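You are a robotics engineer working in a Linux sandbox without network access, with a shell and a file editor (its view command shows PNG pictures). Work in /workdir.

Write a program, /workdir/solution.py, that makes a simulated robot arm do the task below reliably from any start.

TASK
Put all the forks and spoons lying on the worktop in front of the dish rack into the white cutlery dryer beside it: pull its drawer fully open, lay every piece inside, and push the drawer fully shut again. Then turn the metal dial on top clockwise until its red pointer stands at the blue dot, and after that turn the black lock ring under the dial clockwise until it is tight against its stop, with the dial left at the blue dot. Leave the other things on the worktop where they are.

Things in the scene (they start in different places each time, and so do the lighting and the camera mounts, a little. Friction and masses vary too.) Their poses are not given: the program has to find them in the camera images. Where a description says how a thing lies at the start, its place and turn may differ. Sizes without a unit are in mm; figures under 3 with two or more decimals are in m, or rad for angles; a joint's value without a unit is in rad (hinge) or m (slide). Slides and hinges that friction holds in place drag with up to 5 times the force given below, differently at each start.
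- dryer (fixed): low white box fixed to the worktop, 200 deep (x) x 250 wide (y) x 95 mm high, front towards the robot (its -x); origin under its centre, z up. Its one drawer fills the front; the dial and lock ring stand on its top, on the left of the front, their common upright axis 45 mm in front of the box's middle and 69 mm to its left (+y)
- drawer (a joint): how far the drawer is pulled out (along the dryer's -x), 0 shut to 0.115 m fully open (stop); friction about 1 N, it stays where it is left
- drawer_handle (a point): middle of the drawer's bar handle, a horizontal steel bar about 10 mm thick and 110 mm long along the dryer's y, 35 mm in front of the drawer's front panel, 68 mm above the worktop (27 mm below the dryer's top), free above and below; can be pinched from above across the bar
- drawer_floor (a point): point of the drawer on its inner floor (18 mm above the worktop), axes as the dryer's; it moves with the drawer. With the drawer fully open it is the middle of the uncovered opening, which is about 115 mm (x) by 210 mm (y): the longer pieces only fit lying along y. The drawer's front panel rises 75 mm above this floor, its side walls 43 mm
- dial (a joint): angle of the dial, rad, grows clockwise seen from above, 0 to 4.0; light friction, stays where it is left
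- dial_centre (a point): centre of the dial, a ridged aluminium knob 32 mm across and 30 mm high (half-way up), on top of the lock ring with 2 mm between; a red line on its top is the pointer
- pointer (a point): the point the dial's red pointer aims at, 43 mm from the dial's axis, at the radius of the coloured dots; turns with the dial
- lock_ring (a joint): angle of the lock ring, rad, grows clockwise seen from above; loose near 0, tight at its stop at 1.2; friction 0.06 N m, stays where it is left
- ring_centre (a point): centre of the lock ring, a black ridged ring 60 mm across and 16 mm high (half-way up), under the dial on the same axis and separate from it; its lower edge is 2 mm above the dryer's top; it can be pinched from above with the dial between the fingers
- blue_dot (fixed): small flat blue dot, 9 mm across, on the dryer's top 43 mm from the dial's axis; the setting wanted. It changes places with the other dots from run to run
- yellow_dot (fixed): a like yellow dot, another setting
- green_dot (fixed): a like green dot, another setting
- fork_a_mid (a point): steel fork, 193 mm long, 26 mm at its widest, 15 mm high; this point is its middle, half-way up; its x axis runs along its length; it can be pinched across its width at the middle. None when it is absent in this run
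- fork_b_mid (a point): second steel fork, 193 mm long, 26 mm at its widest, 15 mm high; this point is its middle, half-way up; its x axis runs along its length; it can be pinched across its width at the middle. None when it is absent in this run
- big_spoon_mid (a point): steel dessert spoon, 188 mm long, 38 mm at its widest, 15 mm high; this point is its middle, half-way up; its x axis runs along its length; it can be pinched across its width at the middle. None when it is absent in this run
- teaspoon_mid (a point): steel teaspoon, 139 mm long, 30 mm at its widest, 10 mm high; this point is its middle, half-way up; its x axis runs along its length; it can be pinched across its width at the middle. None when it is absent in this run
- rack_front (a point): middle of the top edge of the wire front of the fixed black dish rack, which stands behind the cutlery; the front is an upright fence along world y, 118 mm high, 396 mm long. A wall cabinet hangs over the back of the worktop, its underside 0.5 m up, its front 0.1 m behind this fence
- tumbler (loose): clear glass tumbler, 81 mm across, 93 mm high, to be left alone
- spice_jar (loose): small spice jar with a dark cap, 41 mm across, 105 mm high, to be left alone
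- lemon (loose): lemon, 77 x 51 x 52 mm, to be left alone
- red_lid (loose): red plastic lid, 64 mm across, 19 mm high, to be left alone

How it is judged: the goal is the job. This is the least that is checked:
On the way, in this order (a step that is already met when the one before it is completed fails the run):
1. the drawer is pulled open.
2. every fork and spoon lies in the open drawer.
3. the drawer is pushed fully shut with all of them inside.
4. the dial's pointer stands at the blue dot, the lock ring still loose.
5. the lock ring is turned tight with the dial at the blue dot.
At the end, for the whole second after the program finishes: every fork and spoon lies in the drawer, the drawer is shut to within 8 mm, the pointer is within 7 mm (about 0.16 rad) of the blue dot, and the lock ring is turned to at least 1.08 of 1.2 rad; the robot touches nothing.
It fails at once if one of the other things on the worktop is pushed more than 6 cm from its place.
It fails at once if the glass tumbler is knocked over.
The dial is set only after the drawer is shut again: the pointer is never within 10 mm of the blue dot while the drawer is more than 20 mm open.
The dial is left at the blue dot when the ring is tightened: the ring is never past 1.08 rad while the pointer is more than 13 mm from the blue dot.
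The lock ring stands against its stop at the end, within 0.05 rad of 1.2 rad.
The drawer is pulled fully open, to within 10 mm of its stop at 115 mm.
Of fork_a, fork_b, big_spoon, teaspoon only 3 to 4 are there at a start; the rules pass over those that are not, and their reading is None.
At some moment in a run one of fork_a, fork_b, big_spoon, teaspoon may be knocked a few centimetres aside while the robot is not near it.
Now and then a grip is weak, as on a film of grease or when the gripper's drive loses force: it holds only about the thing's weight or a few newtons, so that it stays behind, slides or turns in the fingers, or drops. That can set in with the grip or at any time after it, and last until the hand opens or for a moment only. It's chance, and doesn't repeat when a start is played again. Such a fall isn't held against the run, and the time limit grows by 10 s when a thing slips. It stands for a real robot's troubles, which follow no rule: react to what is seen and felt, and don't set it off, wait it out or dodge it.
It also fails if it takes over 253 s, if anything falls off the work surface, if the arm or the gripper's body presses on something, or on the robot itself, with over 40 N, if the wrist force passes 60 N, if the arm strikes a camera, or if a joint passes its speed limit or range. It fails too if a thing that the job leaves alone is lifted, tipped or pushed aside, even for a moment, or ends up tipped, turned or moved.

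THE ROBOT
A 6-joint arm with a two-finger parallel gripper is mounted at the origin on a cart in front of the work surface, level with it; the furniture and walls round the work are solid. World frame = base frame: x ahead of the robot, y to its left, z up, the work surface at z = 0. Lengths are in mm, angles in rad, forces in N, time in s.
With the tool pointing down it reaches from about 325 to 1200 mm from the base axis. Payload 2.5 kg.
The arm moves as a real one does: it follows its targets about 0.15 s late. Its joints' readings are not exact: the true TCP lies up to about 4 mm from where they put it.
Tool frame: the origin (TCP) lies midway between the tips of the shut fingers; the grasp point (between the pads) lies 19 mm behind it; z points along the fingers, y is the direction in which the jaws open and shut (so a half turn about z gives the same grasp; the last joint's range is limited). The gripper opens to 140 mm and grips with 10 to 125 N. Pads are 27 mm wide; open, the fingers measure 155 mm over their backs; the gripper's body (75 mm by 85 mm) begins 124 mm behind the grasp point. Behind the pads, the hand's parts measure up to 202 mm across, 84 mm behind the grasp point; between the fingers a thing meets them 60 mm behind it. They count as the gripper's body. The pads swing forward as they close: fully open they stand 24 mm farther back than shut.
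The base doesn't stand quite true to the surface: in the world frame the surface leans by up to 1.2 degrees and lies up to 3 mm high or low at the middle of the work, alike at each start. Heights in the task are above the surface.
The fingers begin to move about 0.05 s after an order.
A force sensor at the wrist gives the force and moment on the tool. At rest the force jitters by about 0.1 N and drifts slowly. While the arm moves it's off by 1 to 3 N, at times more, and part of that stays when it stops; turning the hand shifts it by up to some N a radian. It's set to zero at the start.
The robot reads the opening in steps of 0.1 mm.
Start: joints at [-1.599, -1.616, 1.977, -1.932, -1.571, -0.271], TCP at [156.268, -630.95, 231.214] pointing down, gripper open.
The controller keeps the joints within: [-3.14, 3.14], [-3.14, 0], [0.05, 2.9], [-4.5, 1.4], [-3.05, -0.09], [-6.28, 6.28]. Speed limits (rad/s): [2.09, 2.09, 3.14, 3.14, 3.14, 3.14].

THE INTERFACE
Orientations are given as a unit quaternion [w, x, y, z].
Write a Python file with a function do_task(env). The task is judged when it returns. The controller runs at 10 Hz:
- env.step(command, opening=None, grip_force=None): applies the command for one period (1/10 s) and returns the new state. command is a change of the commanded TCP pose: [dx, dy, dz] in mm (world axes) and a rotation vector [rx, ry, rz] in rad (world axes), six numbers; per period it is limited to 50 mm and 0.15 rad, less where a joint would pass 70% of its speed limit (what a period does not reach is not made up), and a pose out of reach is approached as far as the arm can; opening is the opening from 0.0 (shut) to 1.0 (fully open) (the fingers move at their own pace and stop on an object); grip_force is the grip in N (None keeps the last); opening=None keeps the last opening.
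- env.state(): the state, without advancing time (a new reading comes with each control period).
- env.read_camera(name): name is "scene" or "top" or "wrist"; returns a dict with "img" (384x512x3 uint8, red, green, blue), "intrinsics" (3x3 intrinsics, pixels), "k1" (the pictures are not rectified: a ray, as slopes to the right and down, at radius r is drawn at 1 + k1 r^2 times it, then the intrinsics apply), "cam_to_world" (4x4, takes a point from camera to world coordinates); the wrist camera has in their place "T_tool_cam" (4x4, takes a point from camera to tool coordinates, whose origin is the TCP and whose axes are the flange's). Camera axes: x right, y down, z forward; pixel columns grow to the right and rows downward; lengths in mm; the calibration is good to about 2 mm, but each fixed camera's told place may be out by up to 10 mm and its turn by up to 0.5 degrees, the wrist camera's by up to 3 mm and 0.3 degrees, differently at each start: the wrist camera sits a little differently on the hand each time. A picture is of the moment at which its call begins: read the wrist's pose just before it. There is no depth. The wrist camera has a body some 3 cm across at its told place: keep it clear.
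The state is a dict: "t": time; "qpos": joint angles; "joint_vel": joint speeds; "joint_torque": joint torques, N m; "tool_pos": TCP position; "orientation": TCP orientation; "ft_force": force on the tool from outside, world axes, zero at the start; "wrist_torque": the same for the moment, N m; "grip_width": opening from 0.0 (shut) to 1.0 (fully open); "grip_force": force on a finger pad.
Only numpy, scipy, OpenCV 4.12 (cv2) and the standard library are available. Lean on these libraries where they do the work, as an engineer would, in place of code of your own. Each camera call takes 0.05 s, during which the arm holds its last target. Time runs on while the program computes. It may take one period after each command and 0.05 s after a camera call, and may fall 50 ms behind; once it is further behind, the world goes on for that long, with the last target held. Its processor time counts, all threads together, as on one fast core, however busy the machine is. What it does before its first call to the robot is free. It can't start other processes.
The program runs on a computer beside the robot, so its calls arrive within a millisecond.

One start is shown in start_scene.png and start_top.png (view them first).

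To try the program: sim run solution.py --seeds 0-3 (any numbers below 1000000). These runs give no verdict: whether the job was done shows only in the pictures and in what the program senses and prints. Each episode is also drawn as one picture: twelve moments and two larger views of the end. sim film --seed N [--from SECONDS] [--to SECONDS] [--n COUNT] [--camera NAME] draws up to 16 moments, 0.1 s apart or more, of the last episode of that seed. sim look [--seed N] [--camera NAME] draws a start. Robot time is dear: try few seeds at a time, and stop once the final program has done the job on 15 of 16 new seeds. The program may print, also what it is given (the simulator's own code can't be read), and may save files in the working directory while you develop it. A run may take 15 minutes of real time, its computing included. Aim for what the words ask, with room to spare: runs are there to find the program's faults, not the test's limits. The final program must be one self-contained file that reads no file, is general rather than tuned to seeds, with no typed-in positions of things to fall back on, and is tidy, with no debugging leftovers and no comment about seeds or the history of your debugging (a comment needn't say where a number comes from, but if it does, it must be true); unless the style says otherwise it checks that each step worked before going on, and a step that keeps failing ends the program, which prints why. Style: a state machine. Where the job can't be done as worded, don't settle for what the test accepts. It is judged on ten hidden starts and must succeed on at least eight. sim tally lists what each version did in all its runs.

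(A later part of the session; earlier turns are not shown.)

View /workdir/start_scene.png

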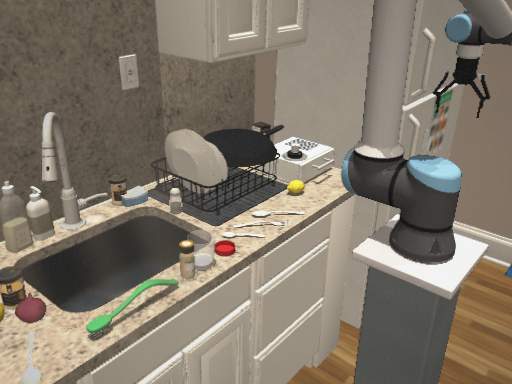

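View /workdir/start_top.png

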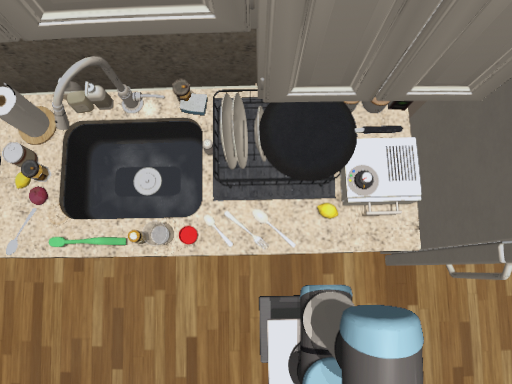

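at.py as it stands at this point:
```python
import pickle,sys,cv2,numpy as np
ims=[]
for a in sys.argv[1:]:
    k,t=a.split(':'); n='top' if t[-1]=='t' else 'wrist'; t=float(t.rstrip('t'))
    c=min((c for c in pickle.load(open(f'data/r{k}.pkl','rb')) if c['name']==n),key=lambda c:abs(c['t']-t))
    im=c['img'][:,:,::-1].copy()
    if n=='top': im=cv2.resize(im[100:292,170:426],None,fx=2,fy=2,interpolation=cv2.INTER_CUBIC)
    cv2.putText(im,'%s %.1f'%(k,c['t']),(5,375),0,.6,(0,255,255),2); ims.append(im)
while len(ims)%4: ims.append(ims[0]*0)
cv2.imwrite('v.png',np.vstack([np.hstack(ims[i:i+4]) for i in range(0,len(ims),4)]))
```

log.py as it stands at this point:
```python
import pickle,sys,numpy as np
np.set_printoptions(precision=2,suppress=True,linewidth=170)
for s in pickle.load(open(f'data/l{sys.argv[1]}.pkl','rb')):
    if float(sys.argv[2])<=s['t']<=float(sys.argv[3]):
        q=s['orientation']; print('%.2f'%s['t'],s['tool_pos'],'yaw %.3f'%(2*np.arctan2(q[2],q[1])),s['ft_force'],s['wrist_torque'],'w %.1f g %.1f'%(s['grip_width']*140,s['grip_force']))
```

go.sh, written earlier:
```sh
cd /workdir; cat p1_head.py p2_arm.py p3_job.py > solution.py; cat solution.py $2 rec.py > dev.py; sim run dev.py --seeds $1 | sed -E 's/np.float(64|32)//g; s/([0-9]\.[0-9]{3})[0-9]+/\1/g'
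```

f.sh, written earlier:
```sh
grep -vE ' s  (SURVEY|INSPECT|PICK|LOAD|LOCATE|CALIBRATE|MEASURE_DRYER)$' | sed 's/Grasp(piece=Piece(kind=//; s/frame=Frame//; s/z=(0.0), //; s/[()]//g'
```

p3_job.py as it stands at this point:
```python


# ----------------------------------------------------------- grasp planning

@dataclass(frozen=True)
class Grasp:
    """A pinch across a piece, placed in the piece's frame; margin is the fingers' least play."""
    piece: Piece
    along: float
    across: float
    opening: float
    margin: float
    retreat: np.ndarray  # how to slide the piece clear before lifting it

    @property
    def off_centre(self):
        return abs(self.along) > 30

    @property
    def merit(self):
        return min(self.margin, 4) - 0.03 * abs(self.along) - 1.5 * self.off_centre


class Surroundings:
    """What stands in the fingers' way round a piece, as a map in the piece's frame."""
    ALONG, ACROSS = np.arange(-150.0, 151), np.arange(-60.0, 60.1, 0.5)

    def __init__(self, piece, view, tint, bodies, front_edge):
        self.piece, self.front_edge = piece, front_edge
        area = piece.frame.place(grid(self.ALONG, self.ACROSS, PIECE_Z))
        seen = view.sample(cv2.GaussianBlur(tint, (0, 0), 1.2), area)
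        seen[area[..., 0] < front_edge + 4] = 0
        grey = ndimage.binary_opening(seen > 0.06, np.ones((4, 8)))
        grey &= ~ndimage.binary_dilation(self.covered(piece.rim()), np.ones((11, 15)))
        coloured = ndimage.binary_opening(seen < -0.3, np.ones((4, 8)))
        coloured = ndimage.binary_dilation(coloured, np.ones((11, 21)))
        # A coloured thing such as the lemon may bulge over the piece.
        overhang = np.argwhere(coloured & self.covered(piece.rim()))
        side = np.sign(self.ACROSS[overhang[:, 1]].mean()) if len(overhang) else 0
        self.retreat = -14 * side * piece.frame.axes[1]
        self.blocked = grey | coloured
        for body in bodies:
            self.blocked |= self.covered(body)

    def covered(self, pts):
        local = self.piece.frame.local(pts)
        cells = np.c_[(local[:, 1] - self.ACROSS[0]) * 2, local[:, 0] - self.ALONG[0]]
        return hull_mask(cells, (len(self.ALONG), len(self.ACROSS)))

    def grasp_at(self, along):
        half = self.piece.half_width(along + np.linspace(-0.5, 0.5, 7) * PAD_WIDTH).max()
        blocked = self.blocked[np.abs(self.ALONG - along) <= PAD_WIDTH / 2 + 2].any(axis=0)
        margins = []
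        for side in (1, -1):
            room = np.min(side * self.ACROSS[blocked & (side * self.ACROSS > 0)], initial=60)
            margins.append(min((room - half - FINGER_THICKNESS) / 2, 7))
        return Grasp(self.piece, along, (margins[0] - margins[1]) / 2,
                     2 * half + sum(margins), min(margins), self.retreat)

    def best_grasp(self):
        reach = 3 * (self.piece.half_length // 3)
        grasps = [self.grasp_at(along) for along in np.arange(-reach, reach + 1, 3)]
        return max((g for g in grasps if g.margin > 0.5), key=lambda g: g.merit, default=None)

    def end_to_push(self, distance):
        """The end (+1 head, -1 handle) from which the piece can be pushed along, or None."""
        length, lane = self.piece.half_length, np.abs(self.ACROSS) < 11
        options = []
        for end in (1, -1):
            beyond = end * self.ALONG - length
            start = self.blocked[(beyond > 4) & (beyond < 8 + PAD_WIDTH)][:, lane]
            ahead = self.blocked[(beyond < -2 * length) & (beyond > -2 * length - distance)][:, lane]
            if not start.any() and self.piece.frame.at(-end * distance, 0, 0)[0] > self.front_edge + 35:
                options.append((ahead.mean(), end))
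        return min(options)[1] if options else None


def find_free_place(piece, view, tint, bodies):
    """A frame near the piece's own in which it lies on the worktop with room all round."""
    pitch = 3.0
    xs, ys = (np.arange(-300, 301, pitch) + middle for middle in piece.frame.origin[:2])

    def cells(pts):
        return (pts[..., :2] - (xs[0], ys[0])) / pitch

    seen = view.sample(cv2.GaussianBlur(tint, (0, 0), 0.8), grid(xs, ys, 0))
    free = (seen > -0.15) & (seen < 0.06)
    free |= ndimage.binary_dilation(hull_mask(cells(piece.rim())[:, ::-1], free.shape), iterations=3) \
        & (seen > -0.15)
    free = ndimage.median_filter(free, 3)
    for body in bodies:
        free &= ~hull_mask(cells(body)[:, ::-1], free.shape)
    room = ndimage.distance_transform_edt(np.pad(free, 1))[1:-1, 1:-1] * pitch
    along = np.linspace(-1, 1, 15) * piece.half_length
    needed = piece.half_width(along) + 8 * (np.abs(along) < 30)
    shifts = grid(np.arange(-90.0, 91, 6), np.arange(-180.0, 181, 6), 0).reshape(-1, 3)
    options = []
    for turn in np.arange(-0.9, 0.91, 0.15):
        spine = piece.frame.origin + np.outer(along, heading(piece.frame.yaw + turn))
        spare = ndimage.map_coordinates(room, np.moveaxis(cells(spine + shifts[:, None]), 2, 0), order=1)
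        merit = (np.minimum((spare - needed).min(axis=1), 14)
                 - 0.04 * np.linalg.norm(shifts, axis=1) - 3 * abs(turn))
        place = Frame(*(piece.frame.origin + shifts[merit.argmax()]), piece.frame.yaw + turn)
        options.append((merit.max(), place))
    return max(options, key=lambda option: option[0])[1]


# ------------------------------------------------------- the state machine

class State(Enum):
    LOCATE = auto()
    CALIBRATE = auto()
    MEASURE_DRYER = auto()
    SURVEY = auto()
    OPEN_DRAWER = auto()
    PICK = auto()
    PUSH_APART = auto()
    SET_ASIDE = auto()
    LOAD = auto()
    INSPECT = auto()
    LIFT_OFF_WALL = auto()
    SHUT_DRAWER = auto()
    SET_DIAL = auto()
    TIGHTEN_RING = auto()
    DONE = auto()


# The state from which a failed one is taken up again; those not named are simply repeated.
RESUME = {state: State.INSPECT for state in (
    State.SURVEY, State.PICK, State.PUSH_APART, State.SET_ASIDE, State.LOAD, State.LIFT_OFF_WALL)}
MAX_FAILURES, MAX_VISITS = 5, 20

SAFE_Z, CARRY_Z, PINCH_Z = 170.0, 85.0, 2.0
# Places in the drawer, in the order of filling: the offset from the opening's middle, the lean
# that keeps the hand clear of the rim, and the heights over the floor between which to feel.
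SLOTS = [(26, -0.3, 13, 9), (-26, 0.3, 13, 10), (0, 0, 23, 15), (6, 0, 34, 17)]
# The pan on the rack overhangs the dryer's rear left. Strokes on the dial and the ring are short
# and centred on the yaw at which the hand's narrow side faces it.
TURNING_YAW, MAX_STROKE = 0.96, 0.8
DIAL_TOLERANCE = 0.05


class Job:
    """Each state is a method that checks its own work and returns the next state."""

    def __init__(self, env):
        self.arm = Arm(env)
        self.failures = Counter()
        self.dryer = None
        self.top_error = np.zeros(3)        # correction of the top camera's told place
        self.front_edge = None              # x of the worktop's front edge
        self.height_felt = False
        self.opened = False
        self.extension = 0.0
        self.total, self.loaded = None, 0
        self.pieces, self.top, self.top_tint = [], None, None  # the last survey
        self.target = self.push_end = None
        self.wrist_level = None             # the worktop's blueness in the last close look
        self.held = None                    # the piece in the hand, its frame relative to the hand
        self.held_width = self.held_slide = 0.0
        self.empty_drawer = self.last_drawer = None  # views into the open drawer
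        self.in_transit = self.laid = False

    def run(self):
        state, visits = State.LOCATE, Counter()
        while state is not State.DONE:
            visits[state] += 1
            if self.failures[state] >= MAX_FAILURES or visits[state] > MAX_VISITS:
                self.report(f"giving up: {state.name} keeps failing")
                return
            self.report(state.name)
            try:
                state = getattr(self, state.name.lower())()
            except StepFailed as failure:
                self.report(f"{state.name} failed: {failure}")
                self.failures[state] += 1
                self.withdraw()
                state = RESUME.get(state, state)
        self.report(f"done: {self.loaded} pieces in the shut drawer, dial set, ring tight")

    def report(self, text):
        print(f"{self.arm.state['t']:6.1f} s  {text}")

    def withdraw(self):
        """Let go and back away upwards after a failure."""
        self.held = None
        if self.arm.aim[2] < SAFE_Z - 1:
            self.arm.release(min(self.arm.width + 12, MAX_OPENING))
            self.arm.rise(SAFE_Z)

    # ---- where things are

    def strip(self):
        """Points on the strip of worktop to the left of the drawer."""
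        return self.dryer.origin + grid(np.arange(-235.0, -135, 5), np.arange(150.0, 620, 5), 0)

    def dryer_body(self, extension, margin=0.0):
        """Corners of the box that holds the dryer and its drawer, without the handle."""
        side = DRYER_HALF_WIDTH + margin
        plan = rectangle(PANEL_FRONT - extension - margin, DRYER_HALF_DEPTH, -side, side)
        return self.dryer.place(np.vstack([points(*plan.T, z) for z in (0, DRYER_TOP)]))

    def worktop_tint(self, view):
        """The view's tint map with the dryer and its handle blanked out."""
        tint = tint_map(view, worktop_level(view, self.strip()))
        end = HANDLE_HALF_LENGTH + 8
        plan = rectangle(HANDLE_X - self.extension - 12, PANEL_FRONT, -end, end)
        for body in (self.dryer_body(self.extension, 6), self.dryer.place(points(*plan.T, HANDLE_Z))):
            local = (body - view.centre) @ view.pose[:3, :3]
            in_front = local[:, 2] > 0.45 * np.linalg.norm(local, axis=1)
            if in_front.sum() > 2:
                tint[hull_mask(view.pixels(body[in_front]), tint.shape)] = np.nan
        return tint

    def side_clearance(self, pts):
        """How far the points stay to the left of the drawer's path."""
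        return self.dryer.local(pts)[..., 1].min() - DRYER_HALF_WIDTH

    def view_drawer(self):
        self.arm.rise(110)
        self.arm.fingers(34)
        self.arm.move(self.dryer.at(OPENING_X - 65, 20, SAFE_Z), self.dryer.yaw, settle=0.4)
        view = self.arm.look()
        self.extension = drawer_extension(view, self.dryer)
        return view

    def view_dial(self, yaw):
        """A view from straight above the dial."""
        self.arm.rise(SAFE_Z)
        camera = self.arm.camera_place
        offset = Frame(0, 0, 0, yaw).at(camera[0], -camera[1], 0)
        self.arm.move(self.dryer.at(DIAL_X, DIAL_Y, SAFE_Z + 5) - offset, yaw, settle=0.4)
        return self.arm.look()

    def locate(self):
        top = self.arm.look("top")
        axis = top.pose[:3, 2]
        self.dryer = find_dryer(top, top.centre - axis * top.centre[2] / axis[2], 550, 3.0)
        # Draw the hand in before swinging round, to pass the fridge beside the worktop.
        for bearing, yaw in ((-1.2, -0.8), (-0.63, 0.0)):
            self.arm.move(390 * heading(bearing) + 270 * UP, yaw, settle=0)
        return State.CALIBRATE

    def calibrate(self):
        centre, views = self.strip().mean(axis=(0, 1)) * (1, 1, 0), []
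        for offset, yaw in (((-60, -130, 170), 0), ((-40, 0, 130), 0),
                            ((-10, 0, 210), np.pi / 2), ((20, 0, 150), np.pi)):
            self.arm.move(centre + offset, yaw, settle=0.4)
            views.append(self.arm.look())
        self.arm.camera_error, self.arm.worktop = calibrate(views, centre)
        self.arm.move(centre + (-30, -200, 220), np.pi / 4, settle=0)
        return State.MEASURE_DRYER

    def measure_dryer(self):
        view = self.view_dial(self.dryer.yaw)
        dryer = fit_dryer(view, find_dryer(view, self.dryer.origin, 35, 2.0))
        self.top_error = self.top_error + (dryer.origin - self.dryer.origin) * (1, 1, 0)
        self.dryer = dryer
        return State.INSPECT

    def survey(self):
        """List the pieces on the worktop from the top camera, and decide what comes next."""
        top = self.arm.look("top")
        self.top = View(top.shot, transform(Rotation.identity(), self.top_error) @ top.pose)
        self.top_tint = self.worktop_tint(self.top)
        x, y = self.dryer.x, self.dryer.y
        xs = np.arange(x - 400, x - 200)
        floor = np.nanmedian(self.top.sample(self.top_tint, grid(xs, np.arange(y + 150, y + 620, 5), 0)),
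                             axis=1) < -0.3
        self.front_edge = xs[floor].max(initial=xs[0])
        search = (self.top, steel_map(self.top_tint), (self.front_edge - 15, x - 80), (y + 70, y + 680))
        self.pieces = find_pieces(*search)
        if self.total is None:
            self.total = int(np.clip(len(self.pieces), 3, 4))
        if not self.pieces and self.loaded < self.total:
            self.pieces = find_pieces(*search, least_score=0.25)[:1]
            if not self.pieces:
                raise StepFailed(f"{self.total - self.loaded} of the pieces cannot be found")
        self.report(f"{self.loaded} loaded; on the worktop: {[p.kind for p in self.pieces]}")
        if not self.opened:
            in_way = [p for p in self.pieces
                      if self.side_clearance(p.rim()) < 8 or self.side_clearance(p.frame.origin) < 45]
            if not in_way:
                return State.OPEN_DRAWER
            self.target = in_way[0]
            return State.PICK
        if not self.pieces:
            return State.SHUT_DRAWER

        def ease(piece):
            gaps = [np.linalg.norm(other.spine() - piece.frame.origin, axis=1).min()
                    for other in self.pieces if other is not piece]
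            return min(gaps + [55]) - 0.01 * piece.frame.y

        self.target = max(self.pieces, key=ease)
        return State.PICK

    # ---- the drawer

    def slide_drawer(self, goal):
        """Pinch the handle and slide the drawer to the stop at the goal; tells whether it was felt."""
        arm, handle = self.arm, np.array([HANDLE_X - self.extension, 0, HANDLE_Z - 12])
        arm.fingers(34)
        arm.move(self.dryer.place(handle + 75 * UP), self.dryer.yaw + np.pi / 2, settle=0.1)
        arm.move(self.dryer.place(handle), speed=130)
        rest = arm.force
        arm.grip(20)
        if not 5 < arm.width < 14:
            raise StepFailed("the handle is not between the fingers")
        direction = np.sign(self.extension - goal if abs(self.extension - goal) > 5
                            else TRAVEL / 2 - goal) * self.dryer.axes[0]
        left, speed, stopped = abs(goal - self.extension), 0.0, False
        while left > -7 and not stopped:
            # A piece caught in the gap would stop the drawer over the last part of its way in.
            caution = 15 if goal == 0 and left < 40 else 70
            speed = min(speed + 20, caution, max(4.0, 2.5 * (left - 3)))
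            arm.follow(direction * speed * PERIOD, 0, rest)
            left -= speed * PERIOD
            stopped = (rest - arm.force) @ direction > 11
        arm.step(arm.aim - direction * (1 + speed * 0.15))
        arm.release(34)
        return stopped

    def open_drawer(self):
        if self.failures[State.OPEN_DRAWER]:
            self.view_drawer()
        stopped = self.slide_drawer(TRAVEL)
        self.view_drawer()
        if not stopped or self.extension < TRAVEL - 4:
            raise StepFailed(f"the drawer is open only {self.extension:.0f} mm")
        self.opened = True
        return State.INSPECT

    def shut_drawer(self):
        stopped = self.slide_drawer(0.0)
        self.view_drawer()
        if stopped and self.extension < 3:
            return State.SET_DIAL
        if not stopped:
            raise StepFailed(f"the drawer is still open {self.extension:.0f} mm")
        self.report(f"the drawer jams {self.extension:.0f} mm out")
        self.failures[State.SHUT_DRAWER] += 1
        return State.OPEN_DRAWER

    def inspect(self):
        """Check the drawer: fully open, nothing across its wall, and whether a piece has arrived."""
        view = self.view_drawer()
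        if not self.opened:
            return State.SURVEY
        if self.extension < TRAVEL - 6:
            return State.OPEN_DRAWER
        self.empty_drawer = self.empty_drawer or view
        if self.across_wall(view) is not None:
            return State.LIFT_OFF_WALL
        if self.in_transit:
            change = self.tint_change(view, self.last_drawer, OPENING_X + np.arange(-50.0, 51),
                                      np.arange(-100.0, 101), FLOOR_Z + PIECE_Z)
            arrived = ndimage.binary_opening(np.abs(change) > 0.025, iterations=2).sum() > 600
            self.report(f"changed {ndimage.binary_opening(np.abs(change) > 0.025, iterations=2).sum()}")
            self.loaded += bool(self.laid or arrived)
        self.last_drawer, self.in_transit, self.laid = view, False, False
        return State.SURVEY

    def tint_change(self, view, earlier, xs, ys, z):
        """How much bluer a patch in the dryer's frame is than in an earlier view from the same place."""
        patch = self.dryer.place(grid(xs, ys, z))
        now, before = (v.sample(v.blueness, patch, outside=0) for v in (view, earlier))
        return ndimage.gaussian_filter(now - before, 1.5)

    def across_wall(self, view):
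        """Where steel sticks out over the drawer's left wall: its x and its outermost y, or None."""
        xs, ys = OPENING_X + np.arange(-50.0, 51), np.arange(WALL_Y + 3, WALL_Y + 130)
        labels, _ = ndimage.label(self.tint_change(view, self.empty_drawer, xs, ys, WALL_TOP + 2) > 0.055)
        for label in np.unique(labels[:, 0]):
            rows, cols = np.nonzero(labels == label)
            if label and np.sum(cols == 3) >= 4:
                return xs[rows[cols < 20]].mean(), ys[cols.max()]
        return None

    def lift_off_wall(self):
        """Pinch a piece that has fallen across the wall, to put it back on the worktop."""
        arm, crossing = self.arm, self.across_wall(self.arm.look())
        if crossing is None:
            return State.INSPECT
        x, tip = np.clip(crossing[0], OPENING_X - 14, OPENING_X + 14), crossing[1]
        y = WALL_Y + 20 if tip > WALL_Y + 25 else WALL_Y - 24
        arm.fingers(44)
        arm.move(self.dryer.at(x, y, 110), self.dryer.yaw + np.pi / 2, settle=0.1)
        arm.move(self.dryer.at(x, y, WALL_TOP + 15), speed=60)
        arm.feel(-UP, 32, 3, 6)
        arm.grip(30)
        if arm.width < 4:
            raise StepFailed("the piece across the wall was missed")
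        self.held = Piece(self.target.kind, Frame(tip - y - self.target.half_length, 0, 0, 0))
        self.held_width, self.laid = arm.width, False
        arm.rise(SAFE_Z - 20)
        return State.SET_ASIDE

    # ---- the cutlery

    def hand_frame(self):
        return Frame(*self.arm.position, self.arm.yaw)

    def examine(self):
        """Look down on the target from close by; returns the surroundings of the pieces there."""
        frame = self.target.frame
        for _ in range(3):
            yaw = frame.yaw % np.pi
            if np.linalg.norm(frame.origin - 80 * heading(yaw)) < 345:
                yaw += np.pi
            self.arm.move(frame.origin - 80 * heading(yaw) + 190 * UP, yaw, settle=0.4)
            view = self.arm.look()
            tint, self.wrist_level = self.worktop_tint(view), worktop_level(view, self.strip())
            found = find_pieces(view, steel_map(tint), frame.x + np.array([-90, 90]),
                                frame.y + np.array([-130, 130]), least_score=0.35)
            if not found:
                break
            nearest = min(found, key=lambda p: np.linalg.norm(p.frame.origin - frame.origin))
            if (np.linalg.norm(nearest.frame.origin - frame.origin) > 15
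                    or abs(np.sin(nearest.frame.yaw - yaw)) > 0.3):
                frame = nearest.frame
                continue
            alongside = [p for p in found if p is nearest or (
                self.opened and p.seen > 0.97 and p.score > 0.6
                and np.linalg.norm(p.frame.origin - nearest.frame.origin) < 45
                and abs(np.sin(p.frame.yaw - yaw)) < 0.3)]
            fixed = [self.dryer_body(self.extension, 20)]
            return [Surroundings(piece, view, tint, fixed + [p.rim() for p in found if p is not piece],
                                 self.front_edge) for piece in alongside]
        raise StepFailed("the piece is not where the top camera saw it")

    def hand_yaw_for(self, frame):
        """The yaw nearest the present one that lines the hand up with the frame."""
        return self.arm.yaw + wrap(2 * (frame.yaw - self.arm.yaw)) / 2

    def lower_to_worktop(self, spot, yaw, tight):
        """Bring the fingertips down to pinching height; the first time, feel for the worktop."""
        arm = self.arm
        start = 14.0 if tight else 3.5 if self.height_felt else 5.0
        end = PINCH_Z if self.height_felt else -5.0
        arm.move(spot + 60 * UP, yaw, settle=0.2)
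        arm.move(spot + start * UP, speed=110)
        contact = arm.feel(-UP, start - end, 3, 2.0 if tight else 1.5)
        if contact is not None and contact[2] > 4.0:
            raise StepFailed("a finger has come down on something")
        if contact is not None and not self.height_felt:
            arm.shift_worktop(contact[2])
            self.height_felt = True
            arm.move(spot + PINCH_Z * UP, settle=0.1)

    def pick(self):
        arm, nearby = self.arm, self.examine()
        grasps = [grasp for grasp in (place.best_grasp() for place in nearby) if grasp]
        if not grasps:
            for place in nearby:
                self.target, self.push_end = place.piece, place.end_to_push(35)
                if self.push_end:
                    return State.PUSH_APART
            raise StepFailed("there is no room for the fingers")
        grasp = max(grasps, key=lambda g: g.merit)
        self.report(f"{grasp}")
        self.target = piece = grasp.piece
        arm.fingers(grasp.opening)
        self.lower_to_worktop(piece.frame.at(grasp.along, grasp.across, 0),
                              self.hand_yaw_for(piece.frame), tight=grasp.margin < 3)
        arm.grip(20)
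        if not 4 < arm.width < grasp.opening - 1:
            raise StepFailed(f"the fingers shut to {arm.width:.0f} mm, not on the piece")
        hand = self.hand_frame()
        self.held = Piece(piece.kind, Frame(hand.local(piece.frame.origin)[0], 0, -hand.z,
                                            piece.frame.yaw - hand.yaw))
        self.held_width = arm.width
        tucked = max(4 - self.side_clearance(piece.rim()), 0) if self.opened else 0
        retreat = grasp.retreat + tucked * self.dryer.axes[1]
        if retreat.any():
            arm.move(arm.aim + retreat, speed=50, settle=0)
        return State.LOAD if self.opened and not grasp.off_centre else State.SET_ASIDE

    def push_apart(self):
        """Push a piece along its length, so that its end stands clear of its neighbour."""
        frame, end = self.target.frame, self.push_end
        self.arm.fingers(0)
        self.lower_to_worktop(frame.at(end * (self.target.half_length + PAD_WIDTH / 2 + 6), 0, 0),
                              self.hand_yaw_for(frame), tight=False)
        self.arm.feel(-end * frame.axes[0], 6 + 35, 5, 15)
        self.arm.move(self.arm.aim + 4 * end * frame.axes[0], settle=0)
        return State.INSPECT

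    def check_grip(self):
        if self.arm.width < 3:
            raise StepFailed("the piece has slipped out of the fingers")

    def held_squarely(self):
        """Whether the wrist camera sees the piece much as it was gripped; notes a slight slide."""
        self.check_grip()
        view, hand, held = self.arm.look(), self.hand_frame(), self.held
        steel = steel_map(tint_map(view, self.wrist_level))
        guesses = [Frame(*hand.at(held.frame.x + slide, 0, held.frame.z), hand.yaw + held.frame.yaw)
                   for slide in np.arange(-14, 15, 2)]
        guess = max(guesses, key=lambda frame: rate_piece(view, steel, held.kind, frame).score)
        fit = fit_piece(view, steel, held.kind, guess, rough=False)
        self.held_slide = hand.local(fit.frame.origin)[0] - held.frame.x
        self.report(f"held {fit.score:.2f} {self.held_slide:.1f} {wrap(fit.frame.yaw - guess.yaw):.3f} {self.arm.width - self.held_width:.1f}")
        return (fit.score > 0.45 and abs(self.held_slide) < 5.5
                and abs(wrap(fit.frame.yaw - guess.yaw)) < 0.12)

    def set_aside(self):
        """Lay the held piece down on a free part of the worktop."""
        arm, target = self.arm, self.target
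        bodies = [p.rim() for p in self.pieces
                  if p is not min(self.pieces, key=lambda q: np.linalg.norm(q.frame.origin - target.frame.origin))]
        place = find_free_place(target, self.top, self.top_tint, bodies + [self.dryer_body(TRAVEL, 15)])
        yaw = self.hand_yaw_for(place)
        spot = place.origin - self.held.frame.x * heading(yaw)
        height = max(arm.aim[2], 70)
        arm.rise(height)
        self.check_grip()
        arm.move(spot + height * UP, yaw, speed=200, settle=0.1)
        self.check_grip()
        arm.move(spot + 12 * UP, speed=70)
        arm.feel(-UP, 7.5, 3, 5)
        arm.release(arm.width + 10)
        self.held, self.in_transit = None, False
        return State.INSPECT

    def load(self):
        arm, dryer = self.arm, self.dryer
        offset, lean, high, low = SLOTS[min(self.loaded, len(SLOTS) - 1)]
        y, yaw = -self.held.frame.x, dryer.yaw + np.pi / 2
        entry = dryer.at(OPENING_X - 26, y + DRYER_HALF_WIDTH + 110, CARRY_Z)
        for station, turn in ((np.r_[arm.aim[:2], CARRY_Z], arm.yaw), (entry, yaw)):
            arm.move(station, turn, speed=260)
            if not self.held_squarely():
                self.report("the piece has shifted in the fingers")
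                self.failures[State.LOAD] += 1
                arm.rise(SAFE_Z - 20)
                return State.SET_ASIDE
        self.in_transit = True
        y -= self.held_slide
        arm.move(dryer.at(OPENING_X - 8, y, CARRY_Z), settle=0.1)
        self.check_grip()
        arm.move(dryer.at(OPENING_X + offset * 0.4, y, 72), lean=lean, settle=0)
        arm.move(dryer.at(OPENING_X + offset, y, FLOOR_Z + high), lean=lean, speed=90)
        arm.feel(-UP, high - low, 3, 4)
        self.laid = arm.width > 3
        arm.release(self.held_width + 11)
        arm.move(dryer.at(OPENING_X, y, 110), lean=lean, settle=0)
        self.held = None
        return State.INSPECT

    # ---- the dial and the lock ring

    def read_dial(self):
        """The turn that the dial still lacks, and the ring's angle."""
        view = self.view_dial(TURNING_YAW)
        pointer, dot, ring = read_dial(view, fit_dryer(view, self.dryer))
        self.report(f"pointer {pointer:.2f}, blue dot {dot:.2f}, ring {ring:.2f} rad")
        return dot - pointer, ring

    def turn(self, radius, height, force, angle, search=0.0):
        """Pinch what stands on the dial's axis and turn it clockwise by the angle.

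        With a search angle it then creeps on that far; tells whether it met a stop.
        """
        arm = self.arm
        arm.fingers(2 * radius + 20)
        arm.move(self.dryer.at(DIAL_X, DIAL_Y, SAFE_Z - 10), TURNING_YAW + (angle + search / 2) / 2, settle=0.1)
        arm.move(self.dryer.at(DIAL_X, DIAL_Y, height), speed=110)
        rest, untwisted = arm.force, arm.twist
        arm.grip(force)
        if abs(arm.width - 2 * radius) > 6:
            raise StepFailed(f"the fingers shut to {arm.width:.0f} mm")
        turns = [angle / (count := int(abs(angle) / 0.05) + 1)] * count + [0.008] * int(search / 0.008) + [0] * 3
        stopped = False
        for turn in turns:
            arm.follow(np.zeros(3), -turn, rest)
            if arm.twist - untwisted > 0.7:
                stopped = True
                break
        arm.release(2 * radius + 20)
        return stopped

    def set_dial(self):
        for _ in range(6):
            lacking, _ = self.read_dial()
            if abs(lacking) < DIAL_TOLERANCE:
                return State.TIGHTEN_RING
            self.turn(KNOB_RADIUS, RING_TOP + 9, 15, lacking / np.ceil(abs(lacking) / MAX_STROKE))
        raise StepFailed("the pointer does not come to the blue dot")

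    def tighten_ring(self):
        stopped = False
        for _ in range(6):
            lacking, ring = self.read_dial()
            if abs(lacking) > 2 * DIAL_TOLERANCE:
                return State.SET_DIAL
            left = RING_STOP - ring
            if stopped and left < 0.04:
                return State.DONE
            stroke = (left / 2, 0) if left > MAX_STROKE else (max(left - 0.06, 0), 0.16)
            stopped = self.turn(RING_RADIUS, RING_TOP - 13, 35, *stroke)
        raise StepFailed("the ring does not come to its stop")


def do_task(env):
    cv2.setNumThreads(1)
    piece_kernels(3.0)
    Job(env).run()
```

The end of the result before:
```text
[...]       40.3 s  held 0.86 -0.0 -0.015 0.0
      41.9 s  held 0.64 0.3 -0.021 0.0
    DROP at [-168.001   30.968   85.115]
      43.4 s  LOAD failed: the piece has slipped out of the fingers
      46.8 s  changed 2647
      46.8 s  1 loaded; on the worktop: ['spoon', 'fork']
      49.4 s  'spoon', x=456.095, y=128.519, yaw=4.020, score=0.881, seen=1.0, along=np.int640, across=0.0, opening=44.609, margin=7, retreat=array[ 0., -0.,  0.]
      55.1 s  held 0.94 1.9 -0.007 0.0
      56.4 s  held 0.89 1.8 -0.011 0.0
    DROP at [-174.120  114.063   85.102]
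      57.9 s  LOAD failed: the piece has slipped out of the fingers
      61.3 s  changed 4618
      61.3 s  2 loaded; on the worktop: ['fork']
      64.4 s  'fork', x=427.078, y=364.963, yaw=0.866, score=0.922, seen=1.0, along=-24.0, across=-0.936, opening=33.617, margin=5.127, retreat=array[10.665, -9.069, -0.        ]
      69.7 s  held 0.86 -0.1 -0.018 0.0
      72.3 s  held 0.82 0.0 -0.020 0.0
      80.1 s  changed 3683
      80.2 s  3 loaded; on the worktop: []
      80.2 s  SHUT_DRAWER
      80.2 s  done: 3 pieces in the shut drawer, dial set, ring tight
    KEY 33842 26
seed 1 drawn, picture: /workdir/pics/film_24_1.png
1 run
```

```bash
cd /workdir; python3 at.py 33842:41.9 33842:46.8 33842:61.3 33842:64.4 33842:80.1 33842:18t 33842:61.3t 33842:80.1t
```

View /workdir/v.png

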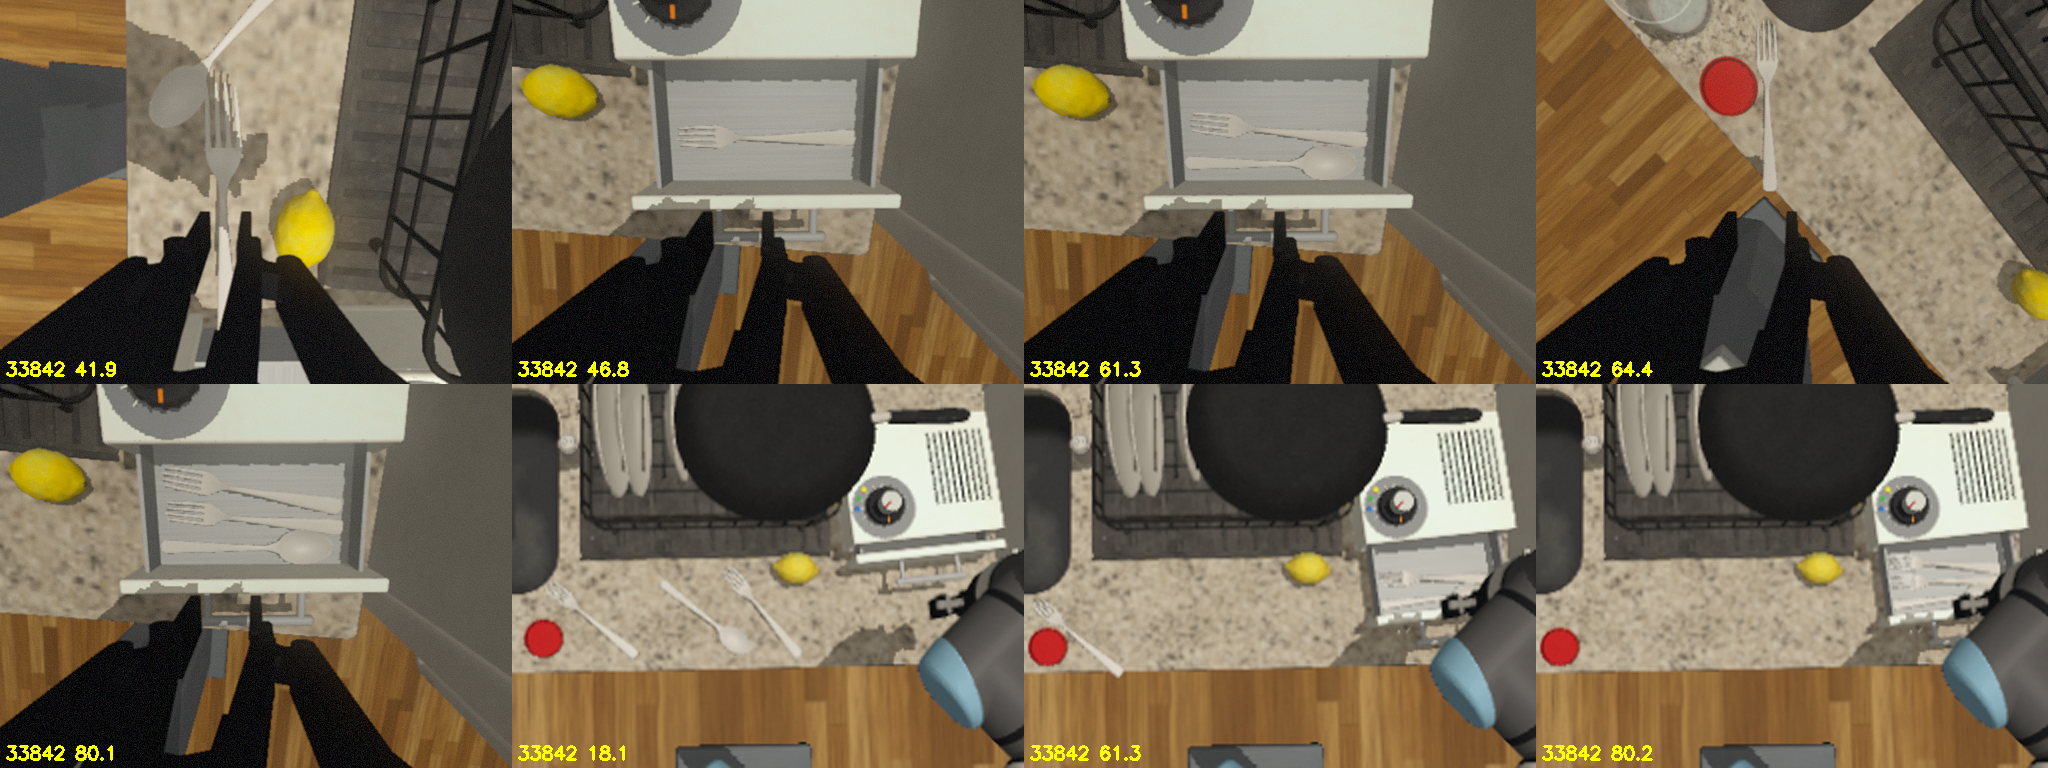

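```bash
cd /workdir; cat > drop2.py <<'E'

_drops=[60,24,135]; _mv=Arm.move
def _move(self,p,*a,**k):
    j=self.job
    if j.in_transit and j.held and _drops and j.cur=='LOAD' and j.loaded>=3-len(_drops):
        y=_drops.pop(0); _mv(self,j.dryer.at(OPENING_X-14,y,CARRY_Z-10)); print('DROP',y); self.release(45); _mv(self,self.aim+40*UP); self.grip(20); j.check_grip()
    _mv(self,p,*a,**k)
Arm.move=_move
_rp=Job.report
def _r(self,t):
    if t.isupper(): self.cur=t
    _rp(self,t)
Job.report=_r
Job.shut_drawer=lambda self: State.DONE
E
bash go.sh 3 drop2.py | bash f.sh | cut -c1-170
```

```text
seed 3: ran 172.26 s, 4.56 s of it while the program computed
  peaks forces smoothed over 0.04 s; joint_speed as a share of its limit: {'wrist_N': 18.38, 'joint_speed': 0.51}
  printed:
      17.2 s  0 loaded; on the worktop: ['fork', 'fork', 'teaspoon']
      17.2 s  OPEN_DRAWER
      29.6 s  0 loaded; on the worktop: ['fork', 'fork', 'teaspoon']
      31.7 s  'fork', x=467.988, y=37.510, yaw=0.953, score=0.934, seen=1.0, along=0.0, across=0.0, opening=36.795, margin=7, retreat=array[-0.,  0.,  0.]
      39.7 s  held 0.84 0.0 -0.014 0.0
      40.9 s  held 0.85 0.1 -0.011 0.0
    DROP 60
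      43.5 s  LOAD failed: the piece has slipped out of the fingers
      46.8 s  changed 1002
      46.9 s  1 loaded; on the worktop: ['fork', 'teaspoon']
      48.9 s  'fork', x=464.969, y=135.209, yaw=0.552, score=0.936, seen=1.0, along=0.0, across=0.0, opening=36.795, margin=7, retreat=array[-0.,  0.,  0.]
      53.9 s  held 0.82 0.1 -0.011 0.0
      55.7 s  LOAD failed: the piece has slipped out of the fingers
      59.1 s  1 loaded; on the worktop: ['fork', 'teaspoon']
      61.0 s  'fork', x=437.054, y=104.744, yaw=0.988, score=0.921, seen=1.0, along=0.0, across=0.0, opening=36.795, margin=7, retreat=array[-0.,  0.,  0.]
      66.0 s  held 0.86 0.1 -0.014 0.0
      67.2 s  held 0.85 0.1 -0.012 0.0
    DROP 24
      69.9 s  LOAD failed: the piece has slipped out of the fingers
      73.2 s  changed 1169
      73.3 s  2 loaded; on the worktop: ['teaspoon']
      76.4 s  'teaspoon', x=447.825, y=391.797, yaw=0.866, score=0.845, seen=1.0, along=-39.0, across=-0.467, opening=34.807, margin=6.064, retreat=array[10.671, -9.061, 
      81.1 s  SET_ASIDE
      89.5 s  2 loaded; on the worktop: ['teaspoon']
      92.5 s  'teaspoon', x=447.670, y=350.183, yaw=0.886, score=0.934, seen=1.0, along=0.0, across=0.0, opening=40.310, margin=7, retreat=array[-0.,  0.,  0.]
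      97.6 s  held 0.89 0.2 -0.002 0.0
     100.2 s  held 0.97 0.0 -0.001 0.0
    DROP 135
     102.6 s  LOAD failed: the piece has slipped out of the fingers
     105.9 s  LIFT_OFF_WALL
     115.3 s  LIFT_OFF_WALL failed: the piece across the wall was missed
     118.9 s  LIFT_OFF_WALL
     128.3 s  LIFT_OFF_WALL failed: the piece across the wall was missed
     131.9 s  LIFT_OFF_WALL
     141.3 s  LIFT_OFF_WALL failed: the piece across the wall was missed
     144.9 s  LIFT_OFF_WALL
     154.3 s  LIFT_OFF_WALL failed: the piece across the wall was missed
     157.9 s  LIFT_OFF_WALL
     167.3 s  LIFT_OFF_WALL failed: the piece across the wall was missed
     170.9 s  giving up: LIFT_OFF_WALL keeps failing
    KEY 34261 42
seed 3 drawn, picture: /workdir/pics/film_25_3.png
1 run
```

```bash
cd /workdir; python3 at.py 34261:46.8 34261:53.9 34261:59.1t 34261:73.2 34261:76.4 34261:105.9 34261:118.9 34261:17.2t; python3 log.py 34261 53.8 55.8; python3 log.py 34261 114.5 115.4
```

View /workdir/v.png

```text
53.83 [463.86 136.26  81.7 ] yaw 0.552 [-1.43 -0.52 -0.68] [ 0.02  0.06 -0.  ] w 21.1 g 19.6
53.93 [463.65 136.28  82.36] yaw 0.552 [-1.5  -0.47 -0.73] [0.03 0.07 0.  ] w 21.1 g 19.6
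54.08 [463.52 136.05  82.48] yaw 0.554 [-1.44  0.01 -0.7 ] [ 0.06  0.06 -0.01] w 21.1 g 19.6
54.18 [463.18 134.41  82.49] yaw 0.566 [-0.95  0.23 -0.21] [0.1  0.03 0.  ] w 21.1 g 19.6
54.28 [462.26 129.73  82.51] yaw 0.599 [-0.91  0.06 -0.45] [ 0.12  0.04 -0.  ] w 21.1 g 19.6
54.38 [460.8  121.8   82.54] yaw 0.654 [-0.51  0.88 -0.73] [0.11 0.04 0.01] w 21.1 g 19.6
54.48 [458.78 111.04  82.59] yaw 0.729 [-1.72 -0.22  0.22] [ 0.05 -0.02 -0.02] w 21.0 g 18.9
54.58 [456.37  98.06  82.67] yaw 0.819 [-1.93 -1.13  0.68] [0.06 0.04 0.  ] w 0.1 g 0.0
54.68 [453.63  83.53  82.73] yaw 0.920 [-1.23 -0.32 -0.93] [0.04 0.06 0.  ] w 0.0 g 0.0
54.78 [450.69  68.08  82.77] yaw 1.028 [-0.62  1.27  0.19] [ 0.03  0.05 -0.  ] w 0.0 g 0.0
54.88 [447.7   52.38  82.82] yaw 1.137 [-2.51 -0.56  0.36] [0.01 0.06 0.01] w 0.0 g 0.0
54.98 [444.75  37.07  82.86] yaw 1.244 [-1.32 -0.87  0.34] [-0.    0.05  0.01] w 0.0 g 0.0
55.08 [442.    22.79  82.91] yaw 1.344 [-2.04 -1.02 -0.68] [-0.02  0.07  0.  ] w 0.0 g 0.0
55.18 [439.55  10.2   82.94] yaw 1.431 [-1.05 -1.73 -0.99] [-0.04  0.06  0.01] w 0.0 g 0.0
55.28 [437.56  -0.05  82.98] yaw 1.503 [-0.71 -2.15  0.01] [-0.07  0.07  0.  ] w 0.0 g 0.0
55.38 [436.13  -7.31  82.99] yaw 1.554 [-1.68 -1.41 -0.05] [-0.09  0.07  0.01] w 0.0 g 0.0
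55.48 [435.36 -11.14  83.  ] yaw 1.580 [-1.83 -1.58 -0.34] [-0.05  0.07  0.01] w 0.0 g 0.0
55.58 [435.09 -12.4   83.  ] yaw 1.589 [-1.55 -1.27 -0.25] [-0.02  0.05  0.01] w 0.0 g 0.0
55.68 [435.02 -12.69  82.99] yaw 1.592 [-1.56 -1.27 -0.06] [0.01 0.06 0.02] w 0.0 g 0.0
55.78 [435.01 -12.76  83.  ] yaw 1.592 [-1.67 -1.25  0.  ] [0.01 0.05 0.01] w 9.8 g 0.0
114.51 [ 456.05 -118.99   45.92] yaw 1.593 [-1.36 -1.23 -0.2 ] [0.01 0.05 0.01] w 44.0 g 0.0
114.61 [ 456.06 -118.99   45.32] yaw 1.593 [-1.23 -0.77 -0.41] [0.01 0.05 0.01] w 44.0 g 0.0
114.71 [ 456.07 -119.     44.72] yaw 1.593 [-1.31 -0.73 -0.16] [0.01 0.05 0.01] w 44.0 g 0.0
114.81 [ 456.08 -119.     44.15] yaw 1.593 [-1.2  -1.08 -0.21] [0.02 0.05 0.01] w 44.0 g 0.0
114.91 [ 456.08 -119.     43.81] yaw 1.593 [-1.25 -0.97 -0.32] [0.01 0.05 0.  ] w 44.0 g 0.0
115.01 [ 456.08 -119.     43.7 ] yaw 1.593 [-1.03 -0.88 -0.11] [0.02 0.04 0.  ] w 34.0 g 0.0
115.11 [ 456.08 -119.     43.67] yaw 1.593 [-1.07 -0.84 -0.12] [0.02 0.05 0.  ] w 9.1 g 0.0
115.21 [ 456.09 -119.01   43.67] yaw 1.593 [-1.09 -0.97 -0.25] [0.02 0.06 0.01] w 0.0 g 0.0
115.31 [ 456.09 -119.01   43.67] yaw 1.593 [-1.04 -0.91 -0.02] [0.02 0.05 0.01] w 0.0 g 0.0
```

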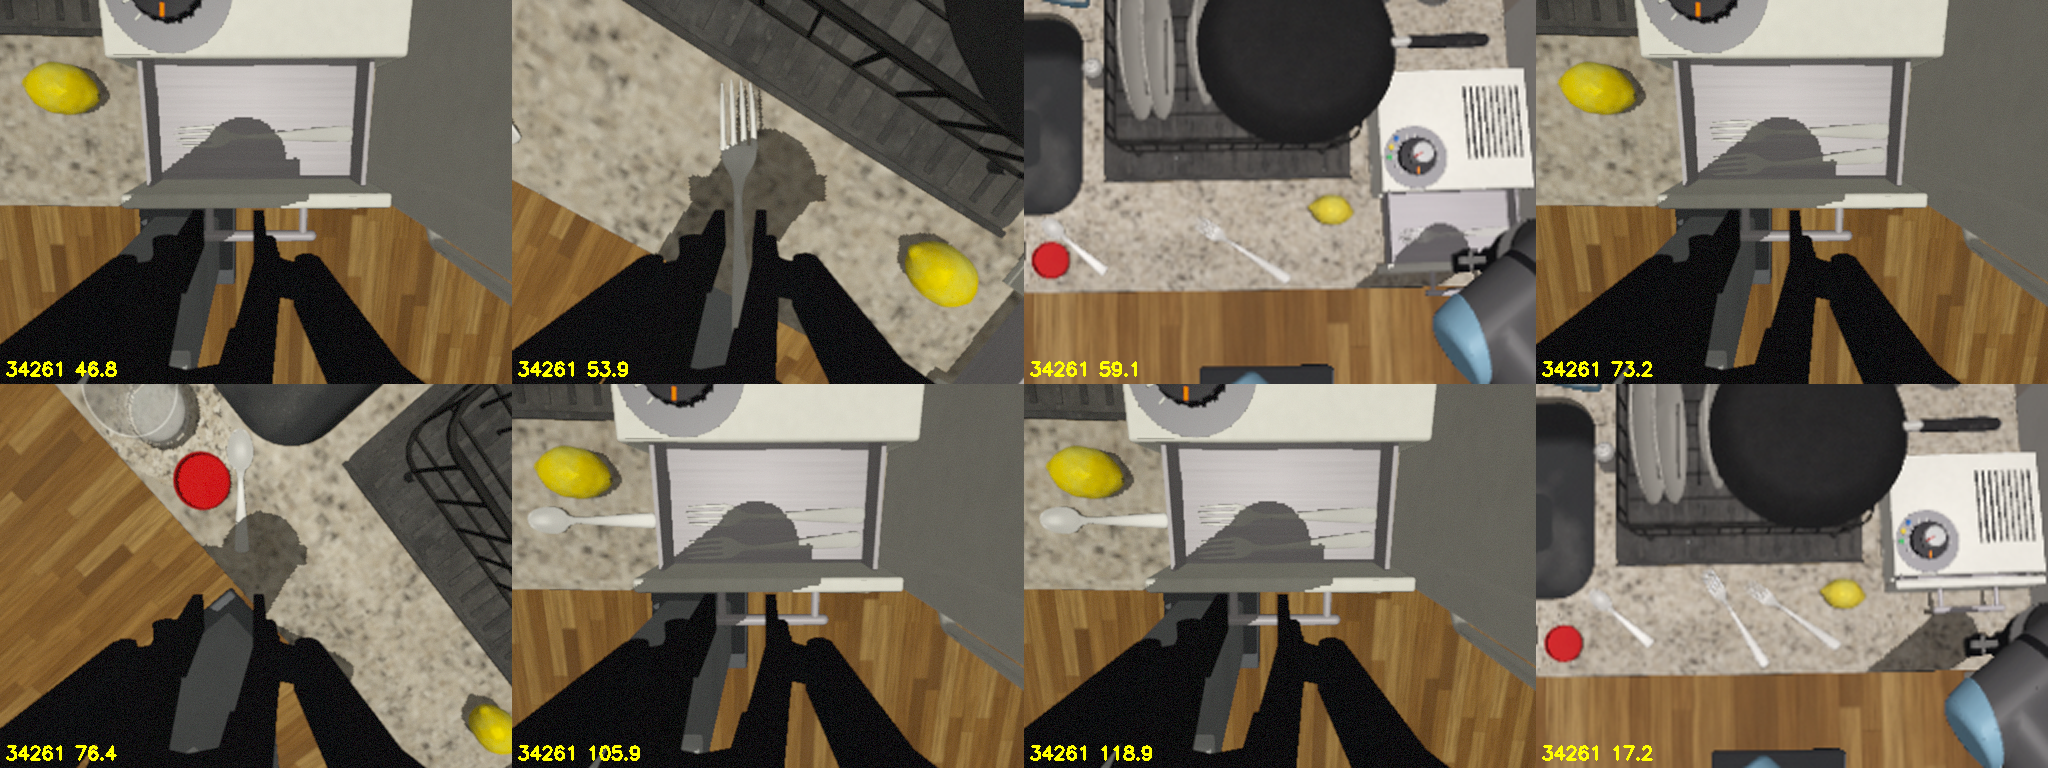

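```bash
cd /workdir; python3 - <<'E'
import re
s=open('p3_job.py').read()
s=re.sub(r' *self\.report\(f"(changed|held |\{grasp\}).*\n','',s)
a=s.index("    def inspect(self):"); b=s.index("    def tint_change(")
s=s[:a]+'''    def inspect(self):
        """Check that the drawer is still fully open, and whether a piece has arrived in it."""
        view = self.view_drawer()
        if not self.opened:
            return State.SURVEY
        if self.extension < TRAVEL - 6:
            return State.OPEN_DRAWER
        if self.in_transit:
            change = self.tint_change(view, self.last_drawer, OPENING_X + np.arange(-50.0, 51),
                                      np.arange(-100.0, 101), FLOOR_Z + PIECE_Z)
            arrived = ndimage.binary_opening(np.abs(change) > 0.025, iterations=2).sum() > 300
            self.loaded += bool(self.laid or arrived)
        self.empty_drawer, self.last_drawer = self.empty_drawer or view, view
        self.in_transit = self.laid = False
        return State.SURVEY

'''+s[b:]
s=s.replace("def across_wall(self, view):","def across_wall(self):").replace('''        labels, _ = ndimage.label(self.tint_change(view, self.empty_drawer, xs, ys, WALL_TOP + 2) > 0.055)
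''','''        change = self.tint_change(self.last_drawer, self.empty_drawer, xs, ys, WALL_TOP + 2)
        labels, _ = ndimage.label(change > 0.055)
''')
s=s.replace('''        arm, crossing = self.arm, self.across_wall(self.arm.look())
        if crossing is None:
            return State.INSPECT
        x, tip = np.clip(crossing[0], OPENING_X - 14, OPENING_X + 14), crossing[1]
''','''        arm, (x, tip) = self.arm, self.across_wall()
        x = np.clip(x, OPENING_X - 14, OPENING_X + 14)
''')
s=s.replace("self.held_width, self.laid = arm.width, False\n","self.loaded = max(self.loaded - 1, 0)\n")
s=s.replace('''        if not self.pieces and self.loaded < self.total:
''','''        # A piece that lies on the worktop beside the wall looks, from the wrist, to lie across it.
        if self.opened and self.across_wall() and all(self.side_clearance(p.rim()) > 35 for p in self.pieces):
            return State.LIFT_OFF_WALL
        if not self.pieces and self.loaded < self.total:
''')
s=s.replace('''        arm, handle = self.arm, np.array([HANDLE_X - self.extension, 0, HANDLE_Z - 12])
        arm.fingers(34)
''','''        if self.extension is None:
            self.view_drawer()
        arm, start, self.extension = self.arm, self.extension, None
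        handle = np.array([HANDLE_X - start, 0, HANDLE_Z - 12])
        arm.fingers(34)
''')
s=s.replace('''        direction = np.sign(self.extension - goal if abs(self.extension - goal) > 5
                            else TRAVEL / 2 - goal) * self.dryer.axes[0]
        left, speed, stopped = abs(goal - self.extension), 0.0, False
''','''        direction = np.sign(TRAVEL / 2 - goal) * self.dryer.axes[0]
        left, speed, stopped = abs(goal - start), 0.0, False
''')
s=s.replace('''        if self.failures[State.OPEN_DRAWER]:
            self.view_drawer()
''','')
s=s.replace('''            raise StepFailed(f"the drawer is open only {self.extension:.0f} mm")''','''            raise StepFailed(f"the drawer has not reached its stop ({self.extension:.0f} mm out)")''')
s=s.replace("        self.extension = 0.0\n","        self.extension = None               # how far the drawer stands out, when known\n")
s=s.replace('''        bodies = [p.rim() for p in self.pieces
                  if p is not min(self.pieces, key=lambda q: np.linalg.norm(q.frame.origin - target.frame.origin))]
        place = find_free_place(target, self.top, self.top_tint, bodies + [self.dryer_body(TRAVEL, 15)])
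''','''        bodies = [p.rim() for p in self.pieces if overlap(target, p) < 0.5] + [self.dryer_body(TRAVEL, 15)]
        place = find_free_place(target, self.top, self.top_tint, bodies)
''')
s=s.replace('''        self.held = Piece(self.target.kind, Frame(tip - y - self.target.half_length, 0, 0, 0))
''','''        middle = tip - self.target.half_length
        self.held = Piece(self.target.kind, Frame(middle - y, 0, 0, 0))
        self.target = Piece(self.target.kind, Frame(*self.dryer.at(x, WALL_Y + 150, 0), arm.yaw))
''')
s=s.replace('''        self.held = None
        if self.arm.aim[2] < SAFE_Z - 1:
            self.arm.release(min(self.arm.width + 12, MAX_OPENING))
            self.arm.rise(SAFE_Z)
''','''        self.held = None
        if self.arm.aim[2] < SAFE_Z - 1:
            self.arm.release(min(self.arm.width + 12, MAX_OPENING))
            self.arm.rise(SAFE_Z)
''')
a=s.index("    def run(self):"); b=s.index("    def report(")
s=s[:a]+'''    def run(self):
        state, visits = State.LOCATE, Counter()
        while state is not State.DONE:
            visits[state] += 1
            if self.failures[state] >= MAX_FAILURES or visits[state] > MAX_VISITS:
                raise StepFailed(f"{state.name} keeps failing")
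            self.report(state.name)
            try:
                state = getattr(self, state.name.lower())()
            except StepFailed as failure:
                self.report(f"{state.name} failed: {failure}")
                self.failures[state] += 1
                self.withdraw()
                state = RESUME.get(state, state)
        self.report(f"done: {self.loaded} pieces in the shut drawer, dial set, ring tight")

'''+s[b:]
s=s.replace('''    Job(env).run()
''','''    job = Job(env)
    try:
        job.run()
    except StepFailed as failure:
        job.report(f"giving up: {failure}")
''')
s=s.replace('''        turns = [angle / (count := int(abs(angle) / 0.05) + 1)] * count + [0.008] * int(search / 0.008) + [0] * 3
''','''        count = int(abs(angle) / 0.05) + 1
        turns = [angle / count] * count + [0.008] * int(search / 0.008) + [0.0] * 3
''')
s=s.replace("def read_dial(self):","def check_dial(self):").replace("self.read_dial()","self.check_dial()")
open('p3_job.py','w').write(s)
E
cat > drop2.py <<'E'

_drops=[75,35]; _mv=Arm.move
def _move(self,p,*a,**k):
    j=self.job
    if j.in_transit and j.held and _drops and j.cur=='LOAD' and j.loaded>=2-len(_drops):
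        y=_drops.pop(0); _mv(self,j.dryer.at(OPENING_X-5,y,CARRY_Z-10))
        # pitch the piece so that it rests on floor and wall
        ang=np.arctan2(43,105-y+96); T=self.target.copy(); c=j.dryer.at(OPENING_X-5,y,FLOOR_Z+96*np.sin(ang)+5)
        p0=self.aim
        for u in np.r_[np.linspace(0,1,25),[1]*4]:
            g=self.worktop@transform(Rotation.from_euler('ZYX',[self.yaw,-ang*u,np.pi]),p0+u*(c-p0))
            self.state=self.env.step(np.r_[g[:3,3]-self.target[:3,3],Rotation.from_matrix(g[:3,:3]@self.target[:3,:3].T).as_rotvec()]); self.target=g
        print('DROP',y,self.force)
        for _ in range(5): self.fingers(42)
        for _ in range(10):
            self.state=self.env.step([0,0,6,0,0,0]); self.target[2,3]+=6
        for u in np.linspace(1,0,6):
            g=self.worktop@transform(Rotation.from_euler('ZYX',[self.yaw,-ang*u,np.pi]),self.aim)
            self.state=self.env.step(np.r_[g[:3,3]-self.target[:3,3],Rotation.from_matrix(g[:3,:3]@self.target[:3,:3].T).as_rotvec()]); self.target=g
        self.grip(20); j.check_grip()
    _mv(self,p,*a,**k)
Arm.move=_move
_rp=Job.report
def _r(self,t):
    if t.isupper(): self.cur=t
    _rp(self,t)
Job.report=_r
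Job.shut_drawer=lambda self: State.DONE
E
bash go.sh 3 drop2.py | bash f.sh | cut -c1-170
```

```text
seed 3: ran 109.12 s, 7.08 s of it while the program computed
  peaks forces smoothed over 0.04 s; joint_speed as a share of its limit: {'wrist_N': 19.25, 'joint_speed': 0.47}
  printed:
      18.4 s  0 loaded; on the worktop: ['fork', 'fork', 'teaspoon']
      18.4 s  OPEN_DRAWER
      30.9 s  0 loaded; on the worktop: ['fork', 'fork', 'teaspoon']
    DROP 75 [-1.399 -1.483 -0.792]
      48.9 s  LOAD failed: the piece has slipped out of the fingers
      52.3 s  1 loaded; on the worktop: ['fork', 'teaspoon']
    DROP 35 [-2.002  -1.825  7.103]
      68.4 s  LOAD failed: the piece has slipped out of the fingers
      71.8 s  2 loaded; on the worktop: ['teaspoon']
      80.0 s  SET_ASIDE
      88.4 s  2 loaded; on the worktop: ['teaspoon']
     107.6 s  3 loaded; on the worktop: []
     107.6 s  SHUT_DRAWER
     107.6 s  done: 3 pieces in the shut drawer, dial set, ring tight
    KEY 34261 29
seed 3 drawn, picture: /workdir/pics/film_26_3.png
1 run
```

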